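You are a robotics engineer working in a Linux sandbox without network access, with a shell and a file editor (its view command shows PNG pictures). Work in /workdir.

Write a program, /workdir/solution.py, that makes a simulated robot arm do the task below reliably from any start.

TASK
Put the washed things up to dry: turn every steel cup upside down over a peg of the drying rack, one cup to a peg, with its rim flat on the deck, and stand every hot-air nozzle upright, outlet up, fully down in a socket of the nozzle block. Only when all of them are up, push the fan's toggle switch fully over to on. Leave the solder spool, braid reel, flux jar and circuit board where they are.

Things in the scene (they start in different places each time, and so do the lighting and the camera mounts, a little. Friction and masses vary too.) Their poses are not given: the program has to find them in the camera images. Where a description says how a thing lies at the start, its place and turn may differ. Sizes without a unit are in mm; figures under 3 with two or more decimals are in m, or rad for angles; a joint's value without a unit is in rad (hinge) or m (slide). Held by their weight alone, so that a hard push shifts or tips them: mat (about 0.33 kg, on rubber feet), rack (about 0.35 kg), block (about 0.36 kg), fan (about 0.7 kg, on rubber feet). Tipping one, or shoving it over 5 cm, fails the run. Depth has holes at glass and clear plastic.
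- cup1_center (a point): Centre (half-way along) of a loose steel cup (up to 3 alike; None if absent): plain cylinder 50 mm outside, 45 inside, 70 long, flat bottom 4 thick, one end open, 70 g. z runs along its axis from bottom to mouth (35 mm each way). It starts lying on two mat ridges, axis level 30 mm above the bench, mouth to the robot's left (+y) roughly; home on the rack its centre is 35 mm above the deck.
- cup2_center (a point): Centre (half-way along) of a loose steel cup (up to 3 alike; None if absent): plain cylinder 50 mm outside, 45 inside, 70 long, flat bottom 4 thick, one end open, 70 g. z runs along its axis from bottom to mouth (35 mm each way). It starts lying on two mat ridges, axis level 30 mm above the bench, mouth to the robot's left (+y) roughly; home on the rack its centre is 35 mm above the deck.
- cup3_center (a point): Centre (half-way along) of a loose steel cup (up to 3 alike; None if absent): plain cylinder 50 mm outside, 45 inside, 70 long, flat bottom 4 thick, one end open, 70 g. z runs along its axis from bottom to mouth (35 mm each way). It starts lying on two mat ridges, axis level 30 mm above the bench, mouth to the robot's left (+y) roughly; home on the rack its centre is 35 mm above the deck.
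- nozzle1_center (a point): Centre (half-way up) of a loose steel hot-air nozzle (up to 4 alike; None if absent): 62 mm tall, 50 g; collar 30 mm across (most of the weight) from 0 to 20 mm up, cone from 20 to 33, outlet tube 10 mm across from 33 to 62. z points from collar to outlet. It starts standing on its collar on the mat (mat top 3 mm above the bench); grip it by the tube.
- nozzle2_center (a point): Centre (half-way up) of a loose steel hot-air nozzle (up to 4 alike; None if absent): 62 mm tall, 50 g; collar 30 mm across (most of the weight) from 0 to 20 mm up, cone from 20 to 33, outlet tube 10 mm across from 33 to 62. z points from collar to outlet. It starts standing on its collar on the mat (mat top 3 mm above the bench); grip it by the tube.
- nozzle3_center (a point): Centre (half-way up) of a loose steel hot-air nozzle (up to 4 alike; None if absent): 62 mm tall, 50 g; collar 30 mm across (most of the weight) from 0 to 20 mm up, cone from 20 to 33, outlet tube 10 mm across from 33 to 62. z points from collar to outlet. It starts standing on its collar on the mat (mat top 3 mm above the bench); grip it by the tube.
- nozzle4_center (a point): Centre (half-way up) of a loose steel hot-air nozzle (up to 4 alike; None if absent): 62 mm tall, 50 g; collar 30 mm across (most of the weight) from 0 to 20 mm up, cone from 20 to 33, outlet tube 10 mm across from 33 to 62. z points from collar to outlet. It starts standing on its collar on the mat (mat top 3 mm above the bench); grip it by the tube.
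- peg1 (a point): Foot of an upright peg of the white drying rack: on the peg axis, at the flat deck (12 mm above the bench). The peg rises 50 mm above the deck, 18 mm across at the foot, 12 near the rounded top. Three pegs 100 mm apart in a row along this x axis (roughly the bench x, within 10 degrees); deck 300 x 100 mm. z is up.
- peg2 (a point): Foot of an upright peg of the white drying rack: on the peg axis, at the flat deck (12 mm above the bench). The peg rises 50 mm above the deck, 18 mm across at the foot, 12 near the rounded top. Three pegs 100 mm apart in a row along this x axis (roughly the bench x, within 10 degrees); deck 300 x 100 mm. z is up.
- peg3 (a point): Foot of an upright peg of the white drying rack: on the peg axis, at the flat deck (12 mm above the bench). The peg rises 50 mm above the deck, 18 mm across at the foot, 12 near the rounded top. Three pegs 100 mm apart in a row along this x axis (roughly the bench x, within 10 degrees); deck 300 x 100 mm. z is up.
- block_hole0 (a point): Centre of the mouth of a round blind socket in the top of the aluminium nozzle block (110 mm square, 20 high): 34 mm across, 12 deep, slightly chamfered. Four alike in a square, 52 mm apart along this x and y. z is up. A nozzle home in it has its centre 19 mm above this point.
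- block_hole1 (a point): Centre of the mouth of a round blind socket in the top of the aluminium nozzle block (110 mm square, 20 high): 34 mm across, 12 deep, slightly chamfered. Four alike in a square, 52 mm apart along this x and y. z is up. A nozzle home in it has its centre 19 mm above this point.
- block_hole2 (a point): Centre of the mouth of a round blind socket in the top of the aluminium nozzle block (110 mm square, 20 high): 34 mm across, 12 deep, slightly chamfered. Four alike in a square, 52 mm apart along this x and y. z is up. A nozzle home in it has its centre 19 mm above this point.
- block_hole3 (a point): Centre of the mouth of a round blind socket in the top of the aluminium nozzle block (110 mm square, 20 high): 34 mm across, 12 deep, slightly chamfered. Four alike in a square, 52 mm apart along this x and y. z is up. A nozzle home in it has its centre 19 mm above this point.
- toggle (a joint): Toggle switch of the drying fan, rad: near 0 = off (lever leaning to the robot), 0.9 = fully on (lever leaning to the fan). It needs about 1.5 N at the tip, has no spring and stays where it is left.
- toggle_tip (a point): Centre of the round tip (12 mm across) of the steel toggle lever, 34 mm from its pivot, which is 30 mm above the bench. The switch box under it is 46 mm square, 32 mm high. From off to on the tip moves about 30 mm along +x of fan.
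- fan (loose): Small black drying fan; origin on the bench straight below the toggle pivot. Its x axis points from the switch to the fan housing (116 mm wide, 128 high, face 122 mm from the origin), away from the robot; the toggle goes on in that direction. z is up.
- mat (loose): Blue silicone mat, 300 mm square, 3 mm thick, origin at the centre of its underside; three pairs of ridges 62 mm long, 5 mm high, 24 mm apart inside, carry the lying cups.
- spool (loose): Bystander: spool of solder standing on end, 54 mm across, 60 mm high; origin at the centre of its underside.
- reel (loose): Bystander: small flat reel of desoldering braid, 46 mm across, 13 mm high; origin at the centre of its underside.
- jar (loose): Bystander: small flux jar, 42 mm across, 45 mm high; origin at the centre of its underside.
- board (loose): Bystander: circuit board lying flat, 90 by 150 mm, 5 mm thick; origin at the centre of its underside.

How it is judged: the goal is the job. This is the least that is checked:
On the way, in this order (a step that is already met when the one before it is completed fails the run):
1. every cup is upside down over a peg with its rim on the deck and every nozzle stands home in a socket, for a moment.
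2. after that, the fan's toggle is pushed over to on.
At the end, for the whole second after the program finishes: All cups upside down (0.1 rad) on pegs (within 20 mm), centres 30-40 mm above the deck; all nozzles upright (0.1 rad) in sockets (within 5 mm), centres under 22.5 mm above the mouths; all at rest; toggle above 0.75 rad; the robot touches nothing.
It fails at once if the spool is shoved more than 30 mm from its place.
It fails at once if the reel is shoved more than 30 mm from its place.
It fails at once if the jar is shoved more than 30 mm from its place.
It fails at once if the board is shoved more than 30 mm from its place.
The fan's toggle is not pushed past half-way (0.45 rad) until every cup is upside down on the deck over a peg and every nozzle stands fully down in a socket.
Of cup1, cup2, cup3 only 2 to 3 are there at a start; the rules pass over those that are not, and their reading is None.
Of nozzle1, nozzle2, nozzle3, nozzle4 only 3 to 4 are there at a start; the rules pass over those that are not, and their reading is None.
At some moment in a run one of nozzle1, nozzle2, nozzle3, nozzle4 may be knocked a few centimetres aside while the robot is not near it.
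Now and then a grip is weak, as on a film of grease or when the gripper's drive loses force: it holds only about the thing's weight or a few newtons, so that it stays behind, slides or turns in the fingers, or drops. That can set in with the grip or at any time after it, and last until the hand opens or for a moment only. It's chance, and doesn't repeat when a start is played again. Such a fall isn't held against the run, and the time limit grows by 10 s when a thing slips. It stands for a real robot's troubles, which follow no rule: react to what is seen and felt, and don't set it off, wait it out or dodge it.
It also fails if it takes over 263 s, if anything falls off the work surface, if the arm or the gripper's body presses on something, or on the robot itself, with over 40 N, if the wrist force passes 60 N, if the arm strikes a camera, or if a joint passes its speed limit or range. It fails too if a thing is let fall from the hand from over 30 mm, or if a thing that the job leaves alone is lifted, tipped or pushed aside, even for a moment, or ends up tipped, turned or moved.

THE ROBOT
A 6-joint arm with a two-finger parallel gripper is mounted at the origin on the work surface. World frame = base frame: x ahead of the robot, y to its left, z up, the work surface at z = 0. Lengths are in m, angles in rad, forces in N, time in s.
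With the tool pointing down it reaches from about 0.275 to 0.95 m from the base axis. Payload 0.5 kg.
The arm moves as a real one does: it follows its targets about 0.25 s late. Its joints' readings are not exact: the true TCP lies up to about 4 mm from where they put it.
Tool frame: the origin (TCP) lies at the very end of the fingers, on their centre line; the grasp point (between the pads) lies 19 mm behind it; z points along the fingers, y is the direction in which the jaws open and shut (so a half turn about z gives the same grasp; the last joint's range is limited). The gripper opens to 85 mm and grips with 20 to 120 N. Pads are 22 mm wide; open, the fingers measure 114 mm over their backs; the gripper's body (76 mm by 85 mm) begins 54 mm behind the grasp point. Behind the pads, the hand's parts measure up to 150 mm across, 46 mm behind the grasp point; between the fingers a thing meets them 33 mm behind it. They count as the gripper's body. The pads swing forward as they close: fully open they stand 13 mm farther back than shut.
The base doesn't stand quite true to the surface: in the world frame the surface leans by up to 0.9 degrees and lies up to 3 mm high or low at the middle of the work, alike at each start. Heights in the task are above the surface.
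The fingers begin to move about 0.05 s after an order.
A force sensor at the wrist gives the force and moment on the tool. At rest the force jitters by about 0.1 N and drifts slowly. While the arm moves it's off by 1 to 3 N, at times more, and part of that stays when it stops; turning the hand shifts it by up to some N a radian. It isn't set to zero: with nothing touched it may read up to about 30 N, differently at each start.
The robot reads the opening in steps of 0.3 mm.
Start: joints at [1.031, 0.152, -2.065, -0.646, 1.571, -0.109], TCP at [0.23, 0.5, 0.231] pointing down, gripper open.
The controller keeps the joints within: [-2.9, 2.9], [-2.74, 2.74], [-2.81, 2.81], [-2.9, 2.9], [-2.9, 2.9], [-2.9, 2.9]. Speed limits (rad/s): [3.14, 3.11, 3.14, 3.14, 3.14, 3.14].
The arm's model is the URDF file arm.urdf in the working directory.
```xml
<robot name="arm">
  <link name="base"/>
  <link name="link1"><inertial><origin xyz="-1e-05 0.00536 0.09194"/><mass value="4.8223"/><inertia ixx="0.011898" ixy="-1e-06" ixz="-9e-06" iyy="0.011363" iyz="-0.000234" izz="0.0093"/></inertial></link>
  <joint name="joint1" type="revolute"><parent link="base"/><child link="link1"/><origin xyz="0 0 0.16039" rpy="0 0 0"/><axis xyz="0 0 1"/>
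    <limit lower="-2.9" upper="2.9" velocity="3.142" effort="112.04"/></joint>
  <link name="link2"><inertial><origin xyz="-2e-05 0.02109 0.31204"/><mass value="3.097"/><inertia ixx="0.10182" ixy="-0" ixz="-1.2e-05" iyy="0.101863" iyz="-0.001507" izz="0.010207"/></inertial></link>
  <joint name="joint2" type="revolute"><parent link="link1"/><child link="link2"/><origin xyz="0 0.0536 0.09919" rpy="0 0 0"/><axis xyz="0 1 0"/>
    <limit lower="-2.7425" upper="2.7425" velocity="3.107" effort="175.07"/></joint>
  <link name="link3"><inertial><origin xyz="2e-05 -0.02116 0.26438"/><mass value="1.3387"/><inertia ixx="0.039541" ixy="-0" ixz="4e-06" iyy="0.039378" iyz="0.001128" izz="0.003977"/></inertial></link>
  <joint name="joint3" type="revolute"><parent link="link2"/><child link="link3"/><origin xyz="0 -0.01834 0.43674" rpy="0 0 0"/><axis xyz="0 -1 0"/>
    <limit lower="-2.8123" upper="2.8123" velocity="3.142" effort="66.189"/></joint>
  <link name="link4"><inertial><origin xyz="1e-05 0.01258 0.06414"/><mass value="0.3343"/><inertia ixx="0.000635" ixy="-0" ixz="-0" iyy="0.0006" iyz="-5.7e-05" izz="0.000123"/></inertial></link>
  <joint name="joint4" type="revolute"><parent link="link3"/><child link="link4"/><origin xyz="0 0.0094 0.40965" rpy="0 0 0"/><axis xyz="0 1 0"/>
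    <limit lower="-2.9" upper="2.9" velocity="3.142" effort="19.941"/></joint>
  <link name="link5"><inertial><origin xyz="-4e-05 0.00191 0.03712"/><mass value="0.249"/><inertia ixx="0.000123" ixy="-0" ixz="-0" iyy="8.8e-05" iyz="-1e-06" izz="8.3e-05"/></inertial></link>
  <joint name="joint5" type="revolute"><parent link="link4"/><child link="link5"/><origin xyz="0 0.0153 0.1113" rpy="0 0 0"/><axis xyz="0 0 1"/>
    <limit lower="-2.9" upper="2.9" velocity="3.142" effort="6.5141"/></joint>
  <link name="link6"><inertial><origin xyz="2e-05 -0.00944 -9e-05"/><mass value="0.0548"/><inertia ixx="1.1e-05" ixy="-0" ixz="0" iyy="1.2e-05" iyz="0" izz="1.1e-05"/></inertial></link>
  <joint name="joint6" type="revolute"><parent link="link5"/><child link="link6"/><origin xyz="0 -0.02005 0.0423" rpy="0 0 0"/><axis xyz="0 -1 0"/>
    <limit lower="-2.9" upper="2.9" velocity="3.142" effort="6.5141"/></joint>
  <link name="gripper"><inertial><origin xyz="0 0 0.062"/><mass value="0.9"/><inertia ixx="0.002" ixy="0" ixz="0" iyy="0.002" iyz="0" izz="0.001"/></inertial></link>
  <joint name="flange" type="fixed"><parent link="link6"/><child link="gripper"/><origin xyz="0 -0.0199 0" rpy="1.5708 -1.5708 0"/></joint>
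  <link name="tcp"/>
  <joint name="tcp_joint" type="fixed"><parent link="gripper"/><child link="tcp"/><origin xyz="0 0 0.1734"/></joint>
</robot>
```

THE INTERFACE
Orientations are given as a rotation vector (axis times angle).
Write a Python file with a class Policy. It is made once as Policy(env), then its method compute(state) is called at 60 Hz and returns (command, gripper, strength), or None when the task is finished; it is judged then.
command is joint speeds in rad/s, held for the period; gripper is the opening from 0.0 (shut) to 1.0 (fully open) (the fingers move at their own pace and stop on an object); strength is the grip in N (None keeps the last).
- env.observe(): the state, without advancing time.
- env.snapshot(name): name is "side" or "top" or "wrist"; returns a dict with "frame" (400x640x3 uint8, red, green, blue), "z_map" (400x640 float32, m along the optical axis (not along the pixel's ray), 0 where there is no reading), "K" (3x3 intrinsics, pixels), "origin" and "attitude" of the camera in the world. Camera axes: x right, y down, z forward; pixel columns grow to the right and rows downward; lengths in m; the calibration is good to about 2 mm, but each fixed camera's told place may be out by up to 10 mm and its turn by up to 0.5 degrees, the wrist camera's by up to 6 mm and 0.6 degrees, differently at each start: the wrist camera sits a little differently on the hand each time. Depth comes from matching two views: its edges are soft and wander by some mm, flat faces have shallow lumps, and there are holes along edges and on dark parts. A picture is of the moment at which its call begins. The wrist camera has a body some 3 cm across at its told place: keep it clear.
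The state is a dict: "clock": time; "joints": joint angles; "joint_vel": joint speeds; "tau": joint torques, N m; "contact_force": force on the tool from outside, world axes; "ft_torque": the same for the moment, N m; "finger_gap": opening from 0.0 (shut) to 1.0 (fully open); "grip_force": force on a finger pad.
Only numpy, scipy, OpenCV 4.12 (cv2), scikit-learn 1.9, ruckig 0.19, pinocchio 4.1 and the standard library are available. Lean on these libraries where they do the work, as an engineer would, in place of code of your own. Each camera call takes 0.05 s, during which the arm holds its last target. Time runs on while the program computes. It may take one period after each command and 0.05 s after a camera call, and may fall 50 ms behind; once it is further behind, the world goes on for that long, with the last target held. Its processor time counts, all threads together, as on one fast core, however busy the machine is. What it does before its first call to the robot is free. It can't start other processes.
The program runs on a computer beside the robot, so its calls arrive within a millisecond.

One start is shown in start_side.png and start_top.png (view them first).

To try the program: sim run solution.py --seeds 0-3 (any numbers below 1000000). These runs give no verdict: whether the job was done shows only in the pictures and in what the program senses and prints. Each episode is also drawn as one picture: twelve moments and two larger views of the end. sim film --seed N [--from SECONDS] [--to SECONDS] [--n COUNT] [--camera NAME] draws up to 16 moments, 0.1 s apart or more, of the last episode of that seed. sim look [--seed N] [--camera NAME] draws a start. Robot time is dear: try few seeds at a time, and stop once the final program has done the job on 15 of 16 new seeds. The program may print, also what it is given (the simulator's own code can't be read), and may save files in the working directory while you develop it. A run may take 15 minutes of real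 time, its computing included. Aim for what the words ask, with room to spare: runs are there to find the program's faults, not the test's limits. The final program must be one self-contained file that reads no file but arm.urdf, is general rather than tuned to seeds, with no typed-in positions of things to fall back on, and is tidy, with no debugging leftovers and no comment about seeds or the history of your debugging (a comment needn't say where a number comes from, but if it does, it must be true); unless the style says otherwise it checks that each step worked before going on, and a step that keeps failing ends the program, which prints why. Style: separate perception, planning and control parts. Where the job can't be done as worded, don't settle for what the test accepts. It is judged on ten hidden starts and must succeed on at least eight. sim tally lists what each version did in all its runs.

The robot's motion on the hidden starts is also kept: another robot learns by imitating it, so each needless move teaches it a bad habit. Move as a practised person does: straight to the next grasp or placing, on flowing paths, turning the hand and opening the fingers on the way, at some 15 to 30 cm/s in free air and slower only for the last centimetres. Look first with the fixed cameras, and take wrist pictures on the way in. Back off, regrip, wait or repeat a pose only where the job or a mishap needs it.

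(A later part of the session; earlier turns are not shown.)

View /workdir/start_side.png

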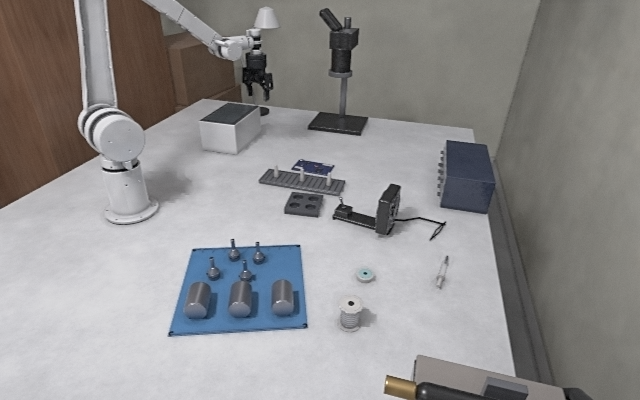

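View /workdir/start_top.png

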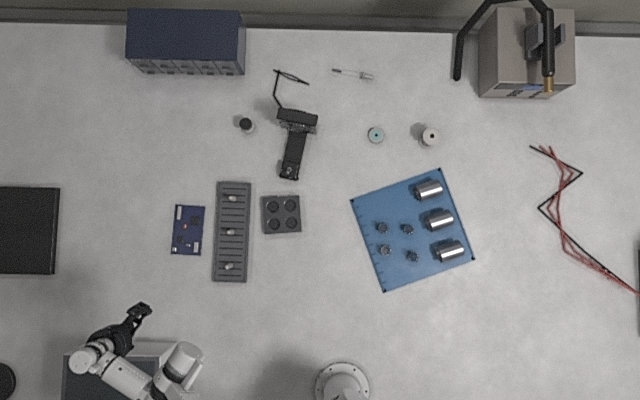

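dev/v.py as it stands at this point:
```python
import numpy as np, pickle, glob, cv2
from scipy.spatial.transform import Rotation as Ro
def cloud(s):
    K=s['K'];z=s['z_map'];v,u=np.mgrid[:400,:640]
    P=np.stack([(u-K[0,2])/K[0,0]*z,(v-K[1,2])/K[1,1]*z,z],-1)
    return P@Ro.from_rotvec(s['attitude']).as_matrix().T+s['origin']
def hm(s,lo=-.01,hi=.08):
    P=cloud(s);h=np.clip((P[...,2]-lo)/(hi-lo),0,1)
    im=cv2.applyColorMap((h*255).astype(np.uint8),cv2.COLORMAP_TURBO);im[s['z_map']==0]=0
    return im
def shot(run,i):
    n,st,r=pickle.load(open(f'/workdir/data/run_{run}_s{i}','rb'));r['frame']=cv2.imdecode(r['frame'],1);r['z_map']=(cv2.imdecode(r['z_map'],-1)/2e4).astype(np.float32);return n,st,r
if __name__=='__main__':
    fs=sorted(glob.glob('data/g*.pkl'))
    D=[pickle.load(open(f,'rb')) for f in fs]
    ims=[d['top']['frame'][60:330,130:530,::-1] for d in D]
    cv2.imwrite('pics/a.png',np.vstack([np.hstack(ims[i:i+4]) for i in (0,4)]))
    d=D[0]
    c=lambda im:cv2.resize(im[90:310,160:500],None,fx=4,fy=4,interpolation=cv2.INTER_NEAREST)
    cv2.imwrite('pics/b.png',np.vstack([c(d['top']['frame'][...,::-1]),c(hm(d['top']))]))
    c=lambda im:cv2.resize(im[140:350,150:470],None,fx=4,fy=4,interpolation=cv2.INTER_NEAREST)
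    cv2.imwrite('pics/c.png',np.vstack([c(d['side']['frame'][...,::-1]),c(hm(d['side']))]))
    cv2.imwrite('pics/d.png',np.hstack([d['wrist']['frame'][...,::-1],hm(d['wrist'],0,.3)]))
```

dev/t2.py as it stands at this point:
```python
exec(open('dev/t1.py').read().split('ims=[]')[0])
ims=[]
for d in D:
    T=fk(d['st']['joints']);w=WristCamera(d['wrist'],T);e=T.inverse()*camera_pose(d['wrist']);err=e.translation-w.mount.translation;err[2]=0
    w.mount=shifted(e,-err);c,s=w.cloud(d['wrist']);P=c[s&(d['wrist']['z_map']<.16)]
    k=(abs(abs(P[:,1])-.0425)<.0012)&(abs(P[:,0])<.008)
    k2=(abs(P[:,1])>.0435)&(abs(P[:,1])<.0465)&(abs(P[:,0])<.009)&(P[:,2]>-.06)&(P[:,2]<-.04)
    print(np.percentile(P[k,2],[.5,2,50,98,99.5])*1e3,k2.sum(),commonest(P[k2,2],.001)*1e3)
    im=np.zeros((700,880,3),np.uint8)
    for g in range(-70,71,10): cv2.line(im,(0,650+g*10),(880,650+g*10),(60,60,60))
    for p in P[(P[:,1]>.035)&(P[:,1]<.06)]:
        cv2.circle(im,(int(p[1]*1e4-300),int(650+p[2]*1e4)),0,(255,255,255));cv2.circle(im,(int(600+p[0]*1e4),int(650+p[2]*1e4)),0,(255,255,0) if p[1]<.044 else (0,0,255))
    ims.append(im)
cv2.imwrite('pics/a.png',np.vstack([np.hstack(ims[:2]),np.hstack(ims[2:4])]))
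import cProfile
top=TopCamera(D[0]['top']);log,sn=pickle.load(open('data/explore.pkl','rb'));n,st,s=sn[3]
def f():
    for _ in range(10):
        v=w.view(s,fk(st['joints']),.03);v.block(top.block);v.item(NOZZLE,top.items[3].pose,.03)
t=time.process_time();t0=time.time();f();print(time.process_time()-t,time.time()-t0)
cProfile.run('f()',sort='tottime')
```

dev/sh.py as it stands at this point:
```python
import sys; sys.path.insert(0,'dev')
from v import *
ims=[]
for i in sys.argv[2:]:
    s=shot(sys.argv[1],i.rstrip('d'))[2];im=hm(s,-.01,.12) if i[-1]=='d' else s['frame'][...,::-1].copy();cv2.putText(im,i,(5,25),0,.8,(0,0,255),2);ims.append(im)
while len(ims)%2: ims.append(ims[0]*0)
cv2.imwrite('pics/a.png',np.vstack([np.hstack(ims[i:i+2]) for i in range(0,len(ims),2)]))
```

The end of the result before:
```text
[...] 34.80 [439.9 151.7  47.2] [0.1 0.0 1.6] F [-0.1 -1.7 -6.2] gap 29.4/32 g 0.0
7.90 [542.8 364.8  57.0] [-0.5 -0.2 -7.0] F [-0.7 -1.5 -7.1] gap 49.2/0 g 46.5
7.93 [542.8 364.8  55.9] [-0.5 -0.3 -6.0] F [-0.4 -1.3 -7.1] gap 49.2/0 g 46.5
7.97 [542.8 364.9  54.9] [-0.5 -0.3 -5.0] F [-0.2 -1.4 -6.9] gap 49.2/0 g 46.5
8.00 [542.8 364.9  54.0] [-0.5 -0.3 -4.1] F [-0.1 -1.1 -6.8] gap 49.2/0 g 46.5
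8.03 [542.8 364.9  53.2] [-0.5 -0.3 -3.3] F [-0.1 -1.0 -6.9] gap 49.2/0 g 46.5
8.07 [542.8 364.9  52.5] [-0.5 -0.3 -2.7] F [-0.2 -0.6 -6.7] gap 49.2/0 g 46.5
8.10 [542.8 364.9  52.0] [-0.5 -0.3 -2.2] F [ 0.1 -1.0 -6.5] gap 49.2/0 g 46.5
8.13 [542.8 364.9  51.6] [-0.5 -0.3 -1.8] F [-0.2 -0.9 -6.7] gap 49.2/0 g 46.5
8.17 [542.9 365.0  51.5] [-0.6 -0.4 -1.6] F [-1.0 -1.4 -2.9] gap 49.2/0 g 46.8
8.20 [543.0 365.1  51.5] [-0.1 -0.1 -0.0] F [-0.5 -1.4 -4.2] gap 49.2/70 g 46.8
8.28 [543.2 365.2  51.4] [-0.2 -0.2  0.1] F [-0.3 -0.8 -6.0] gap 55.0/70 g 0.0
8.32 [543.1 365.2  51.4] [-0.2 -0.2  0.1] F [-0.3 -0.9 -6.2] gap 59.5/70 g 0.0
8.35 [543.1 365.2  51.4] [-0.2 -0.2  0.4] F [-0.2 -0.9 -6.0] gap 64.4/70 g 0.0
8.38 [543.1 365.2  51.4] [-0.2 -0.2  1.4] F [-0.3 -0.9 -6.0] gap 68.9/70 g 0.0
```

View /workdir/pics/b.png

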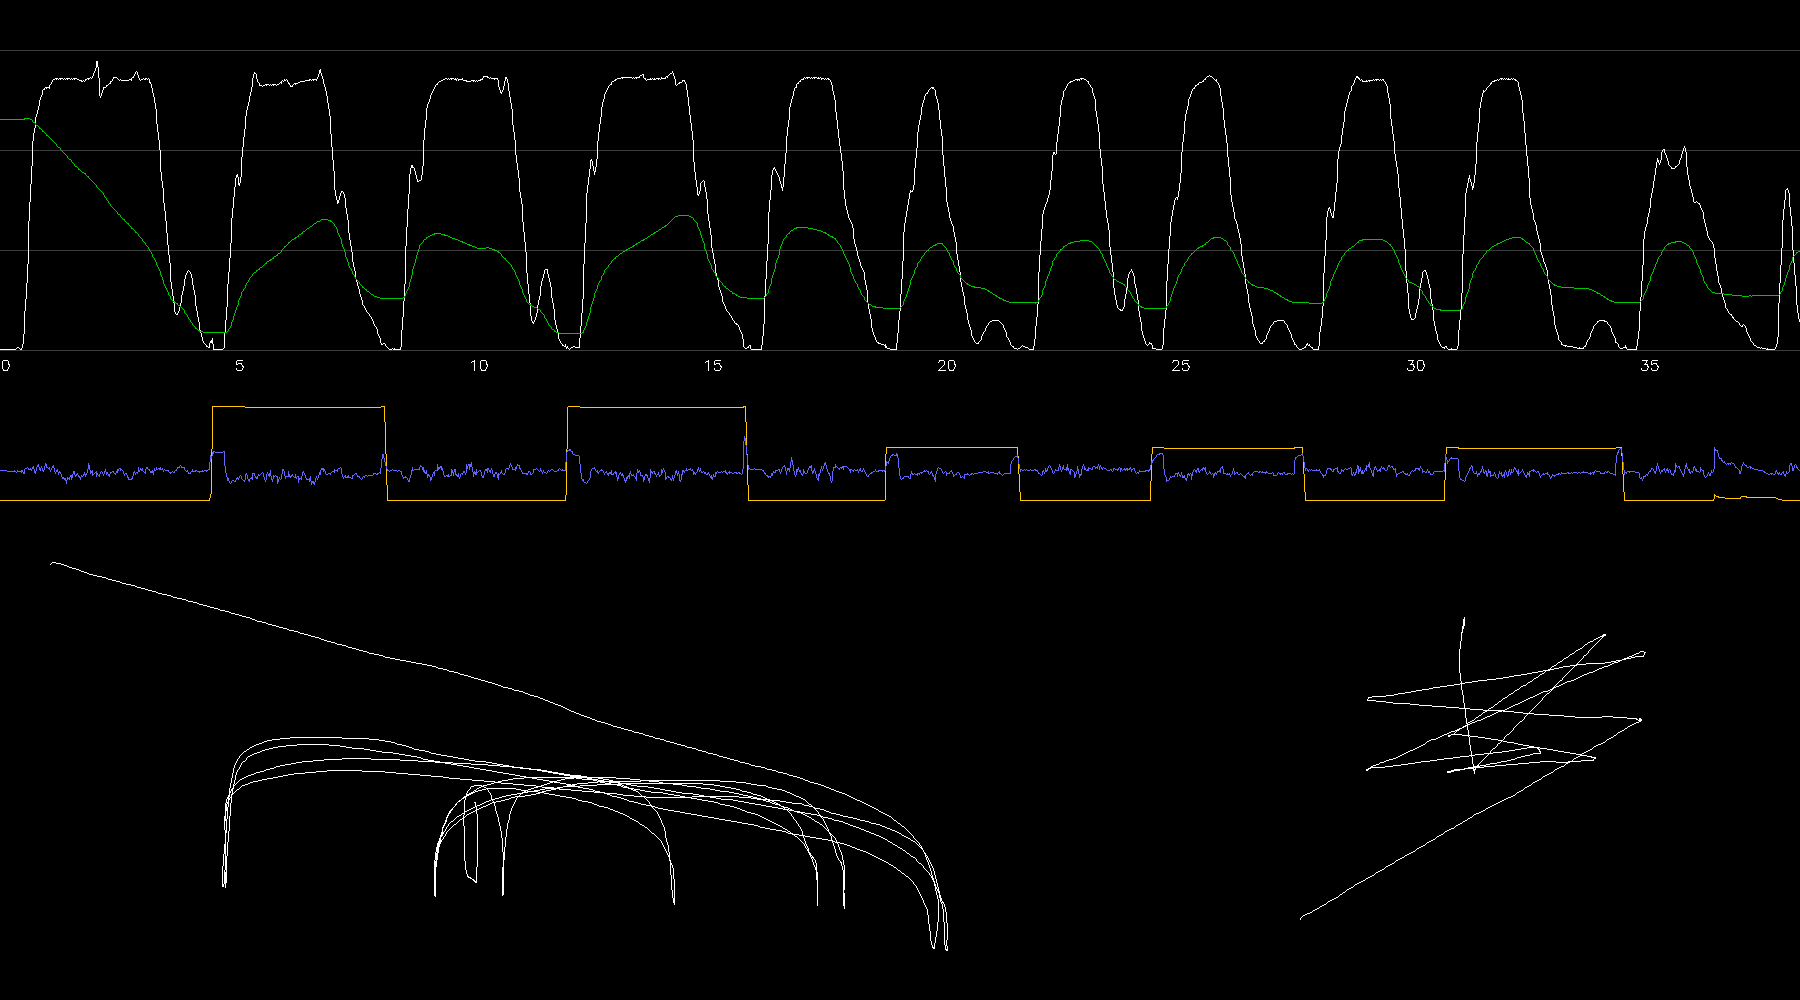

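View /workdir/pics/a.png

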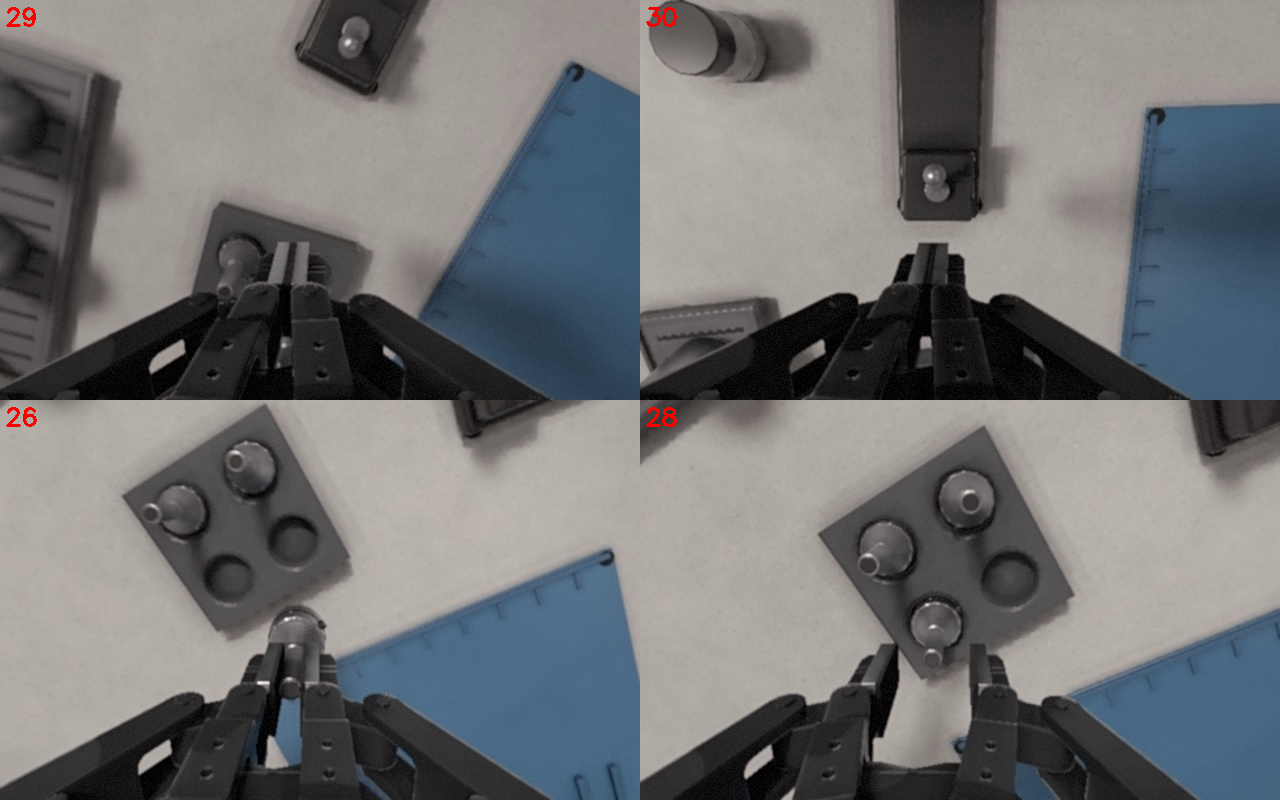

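```bash
cd /workdir; python - <<'E'
exec(open('dev/t4.py').read())
from v import pickle
top=TopCamera(shot('4912_896',0)[2]);sc=Scene(top,0.)
log,sn=pickle.load(open('data/explore.pkl','rb'));w=setup('4912_896')
vs=[view('4912_896',i) for i in (29,30)]+[w.view(s,K.pose(st['joints']),0) for n,st,s in sn[-2:]]
ims=[]
for v in vs:
    fan,a=v.toggle(shifted(top.fan,np.array([-.006,0,0])));P=local(fan,v.around(fan.translation,.05));print(fan.translation,a)
    lid=P[abs(P[:,2]-.032)<.0012];nut=P[(abs(P[:,2]-.037)<.001)&(norm(P[:,:2])<.012)]
    print(' lid',np.percentile(lid[:,:2],[1,99],axis=0).mean(0),np.ptp(lid[:,:2],axis=0),'nut',nut.mean(0),'ball',P[P[:,2]>.064].mean(0))
    im=np.zeros((700,700,3),np.uint8)
    for p in P[P[:,2]>.005]: cv2.circle(im,(int(350-p[1]*1e4),int(350-p[0]*1e4)),1,cv2.applyColorMap(np.uint8([[min(255,p[2]*3600)]]),cv2.COLORMAP_TURBO)[0,0].tolist(),-1)
    cv2.rectangle(im,(120,120),(580,580),(255,255,255));ims.append(im)
cv2.imwrite('pics/a.png',np.vstack([np.hstack(ims[:2]),np.hstack(ims[2:])]))
E
```

View /workdir/pics/a.png

```text
[ 0.6576  0.1756 -0.0009] 0.06873967428624367
 lid [-0.0015 -0.0015] [0.0451 0.0437] nut [ 0.0019 -0.0013  0.0369] ball [-0.0132 -0.0014  0.067 ]
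[ 0.6617  0.175  -0.0014] 0.9373277456828994
 lid [ 0.0009 -0.0026] [0.0456 0.0438] nut [-0.0021 -0.0023  0.0373] ball [ 0.0167 -0.0029  0.0659]
[ 0.6557  0.1751 -0.0007] 0.10755561428583749
 lid [ 0.0015 -0.0018] [0.0446 0.0448] nut [ 0.0025 -0.0013  0.037 ] ball [-0.0097 -0.0027  0.0663]
[ 0.6577  0.1724 -0.0012] 0.06005719144370214
 lid [-0.0007  0.0012] [0.0447 0.0449] nut [0.0009 0.0014 0.0372] ball [-0.0119  0.0019  0.0673]
```

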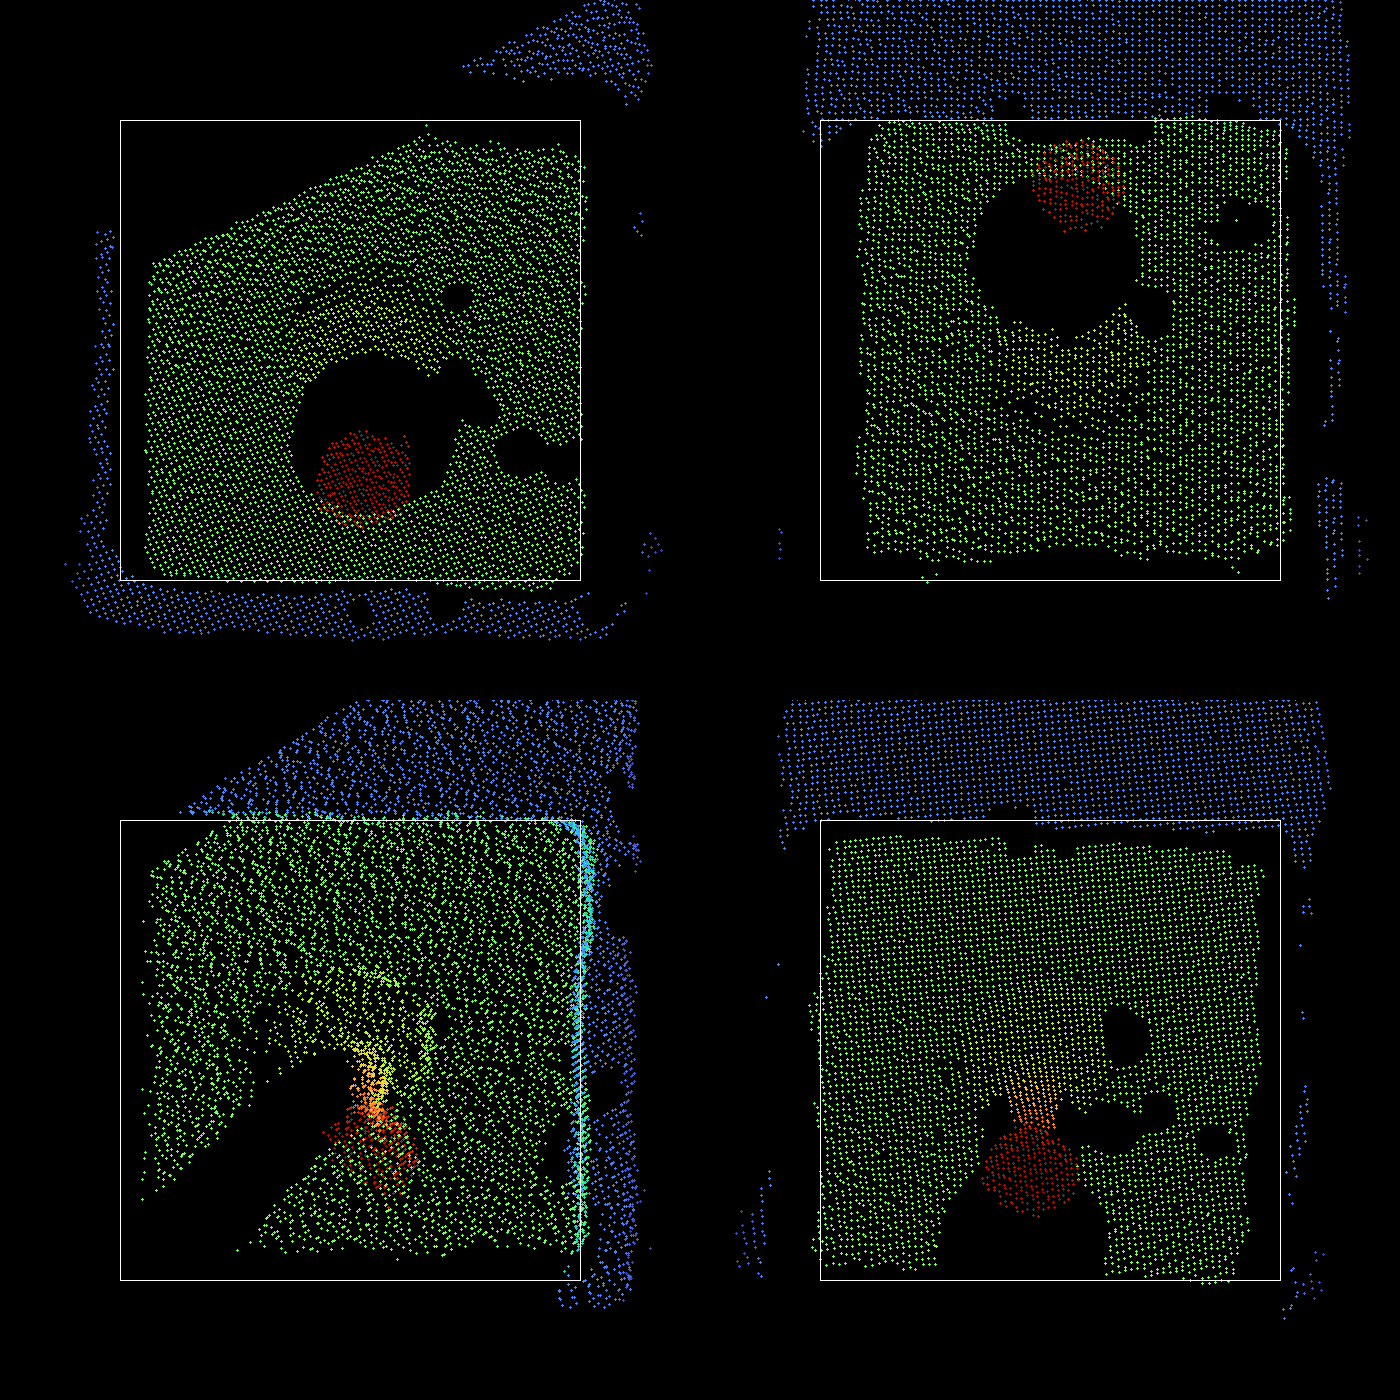

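```bash
cd /workdir; cat > dev/t5.py <<'E'
exec(open('dev/t4.py').read())
run=sys.argv[1];top=TopCamera(shot(run,0)[2]);w=setup(run);ims=[];ims2=[]
for i in sys.argv[2:]:
    v=view(run,i,w);B=v.block(shifted(top.block,np.array([-.006,0,0])));B=v.block(B);P=local(B,v.around(B.translation,.08,100000));print(i,B.translation)
    im=np.zeros((800,800,3),np.uint8)
    for p in P[P[:,2]<.025]: cv2.circle(im,(int(400-p[1]*6e3),int(400-p[0]*6e3)),1,cv2.applyColorMap(np.uint8([[np.clip(p[2]*9600,0,255)]]),cv2.COLORMAP_TURBO)[0,0].tolist(),-1)
    s=shot(run,i)[2];g=np.stack(np.meshgrid((400-np.arange(800))/6e3,(400-np.arange(800))/6e3,indexing='ij'),-1);g=np.concatenate([g,np.full((800,800,1),.02)],-1)
    r=local(v.tcp*w.mount,placed(B,g));uv=(r[...,:2]/r[...,2:]*w.K[0,0]+w.K[:2,2]).astype(np.float32);im2=np.clip(cv2.remap(s['frame'][...,::-1],uv,None,1)*1.6,0,255).astype(np.uint8)
    for m in (im,im2):
        cv2.rectangle(m,(70,70),(730,730),(255,255,255) if m is im else (0,0,255))
        for c in SOCKETS: cv2.circle(m,(int(400-c[1]*6e3),int(400-c[0]*6e3)),102,(255,255,255) if m is im else (0,0,255))
    ims.append(np.hstack([im,im2]))
cv2.imwrite('pics/a.png',np.vstack(ims))
E
python dev/t5.py 4912_896 16 18
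```

View /workdir/pics/a.png

```text
16 [0.4647 0.1775 0.0008]
18 [0.4652 0.177  0.0009]
```

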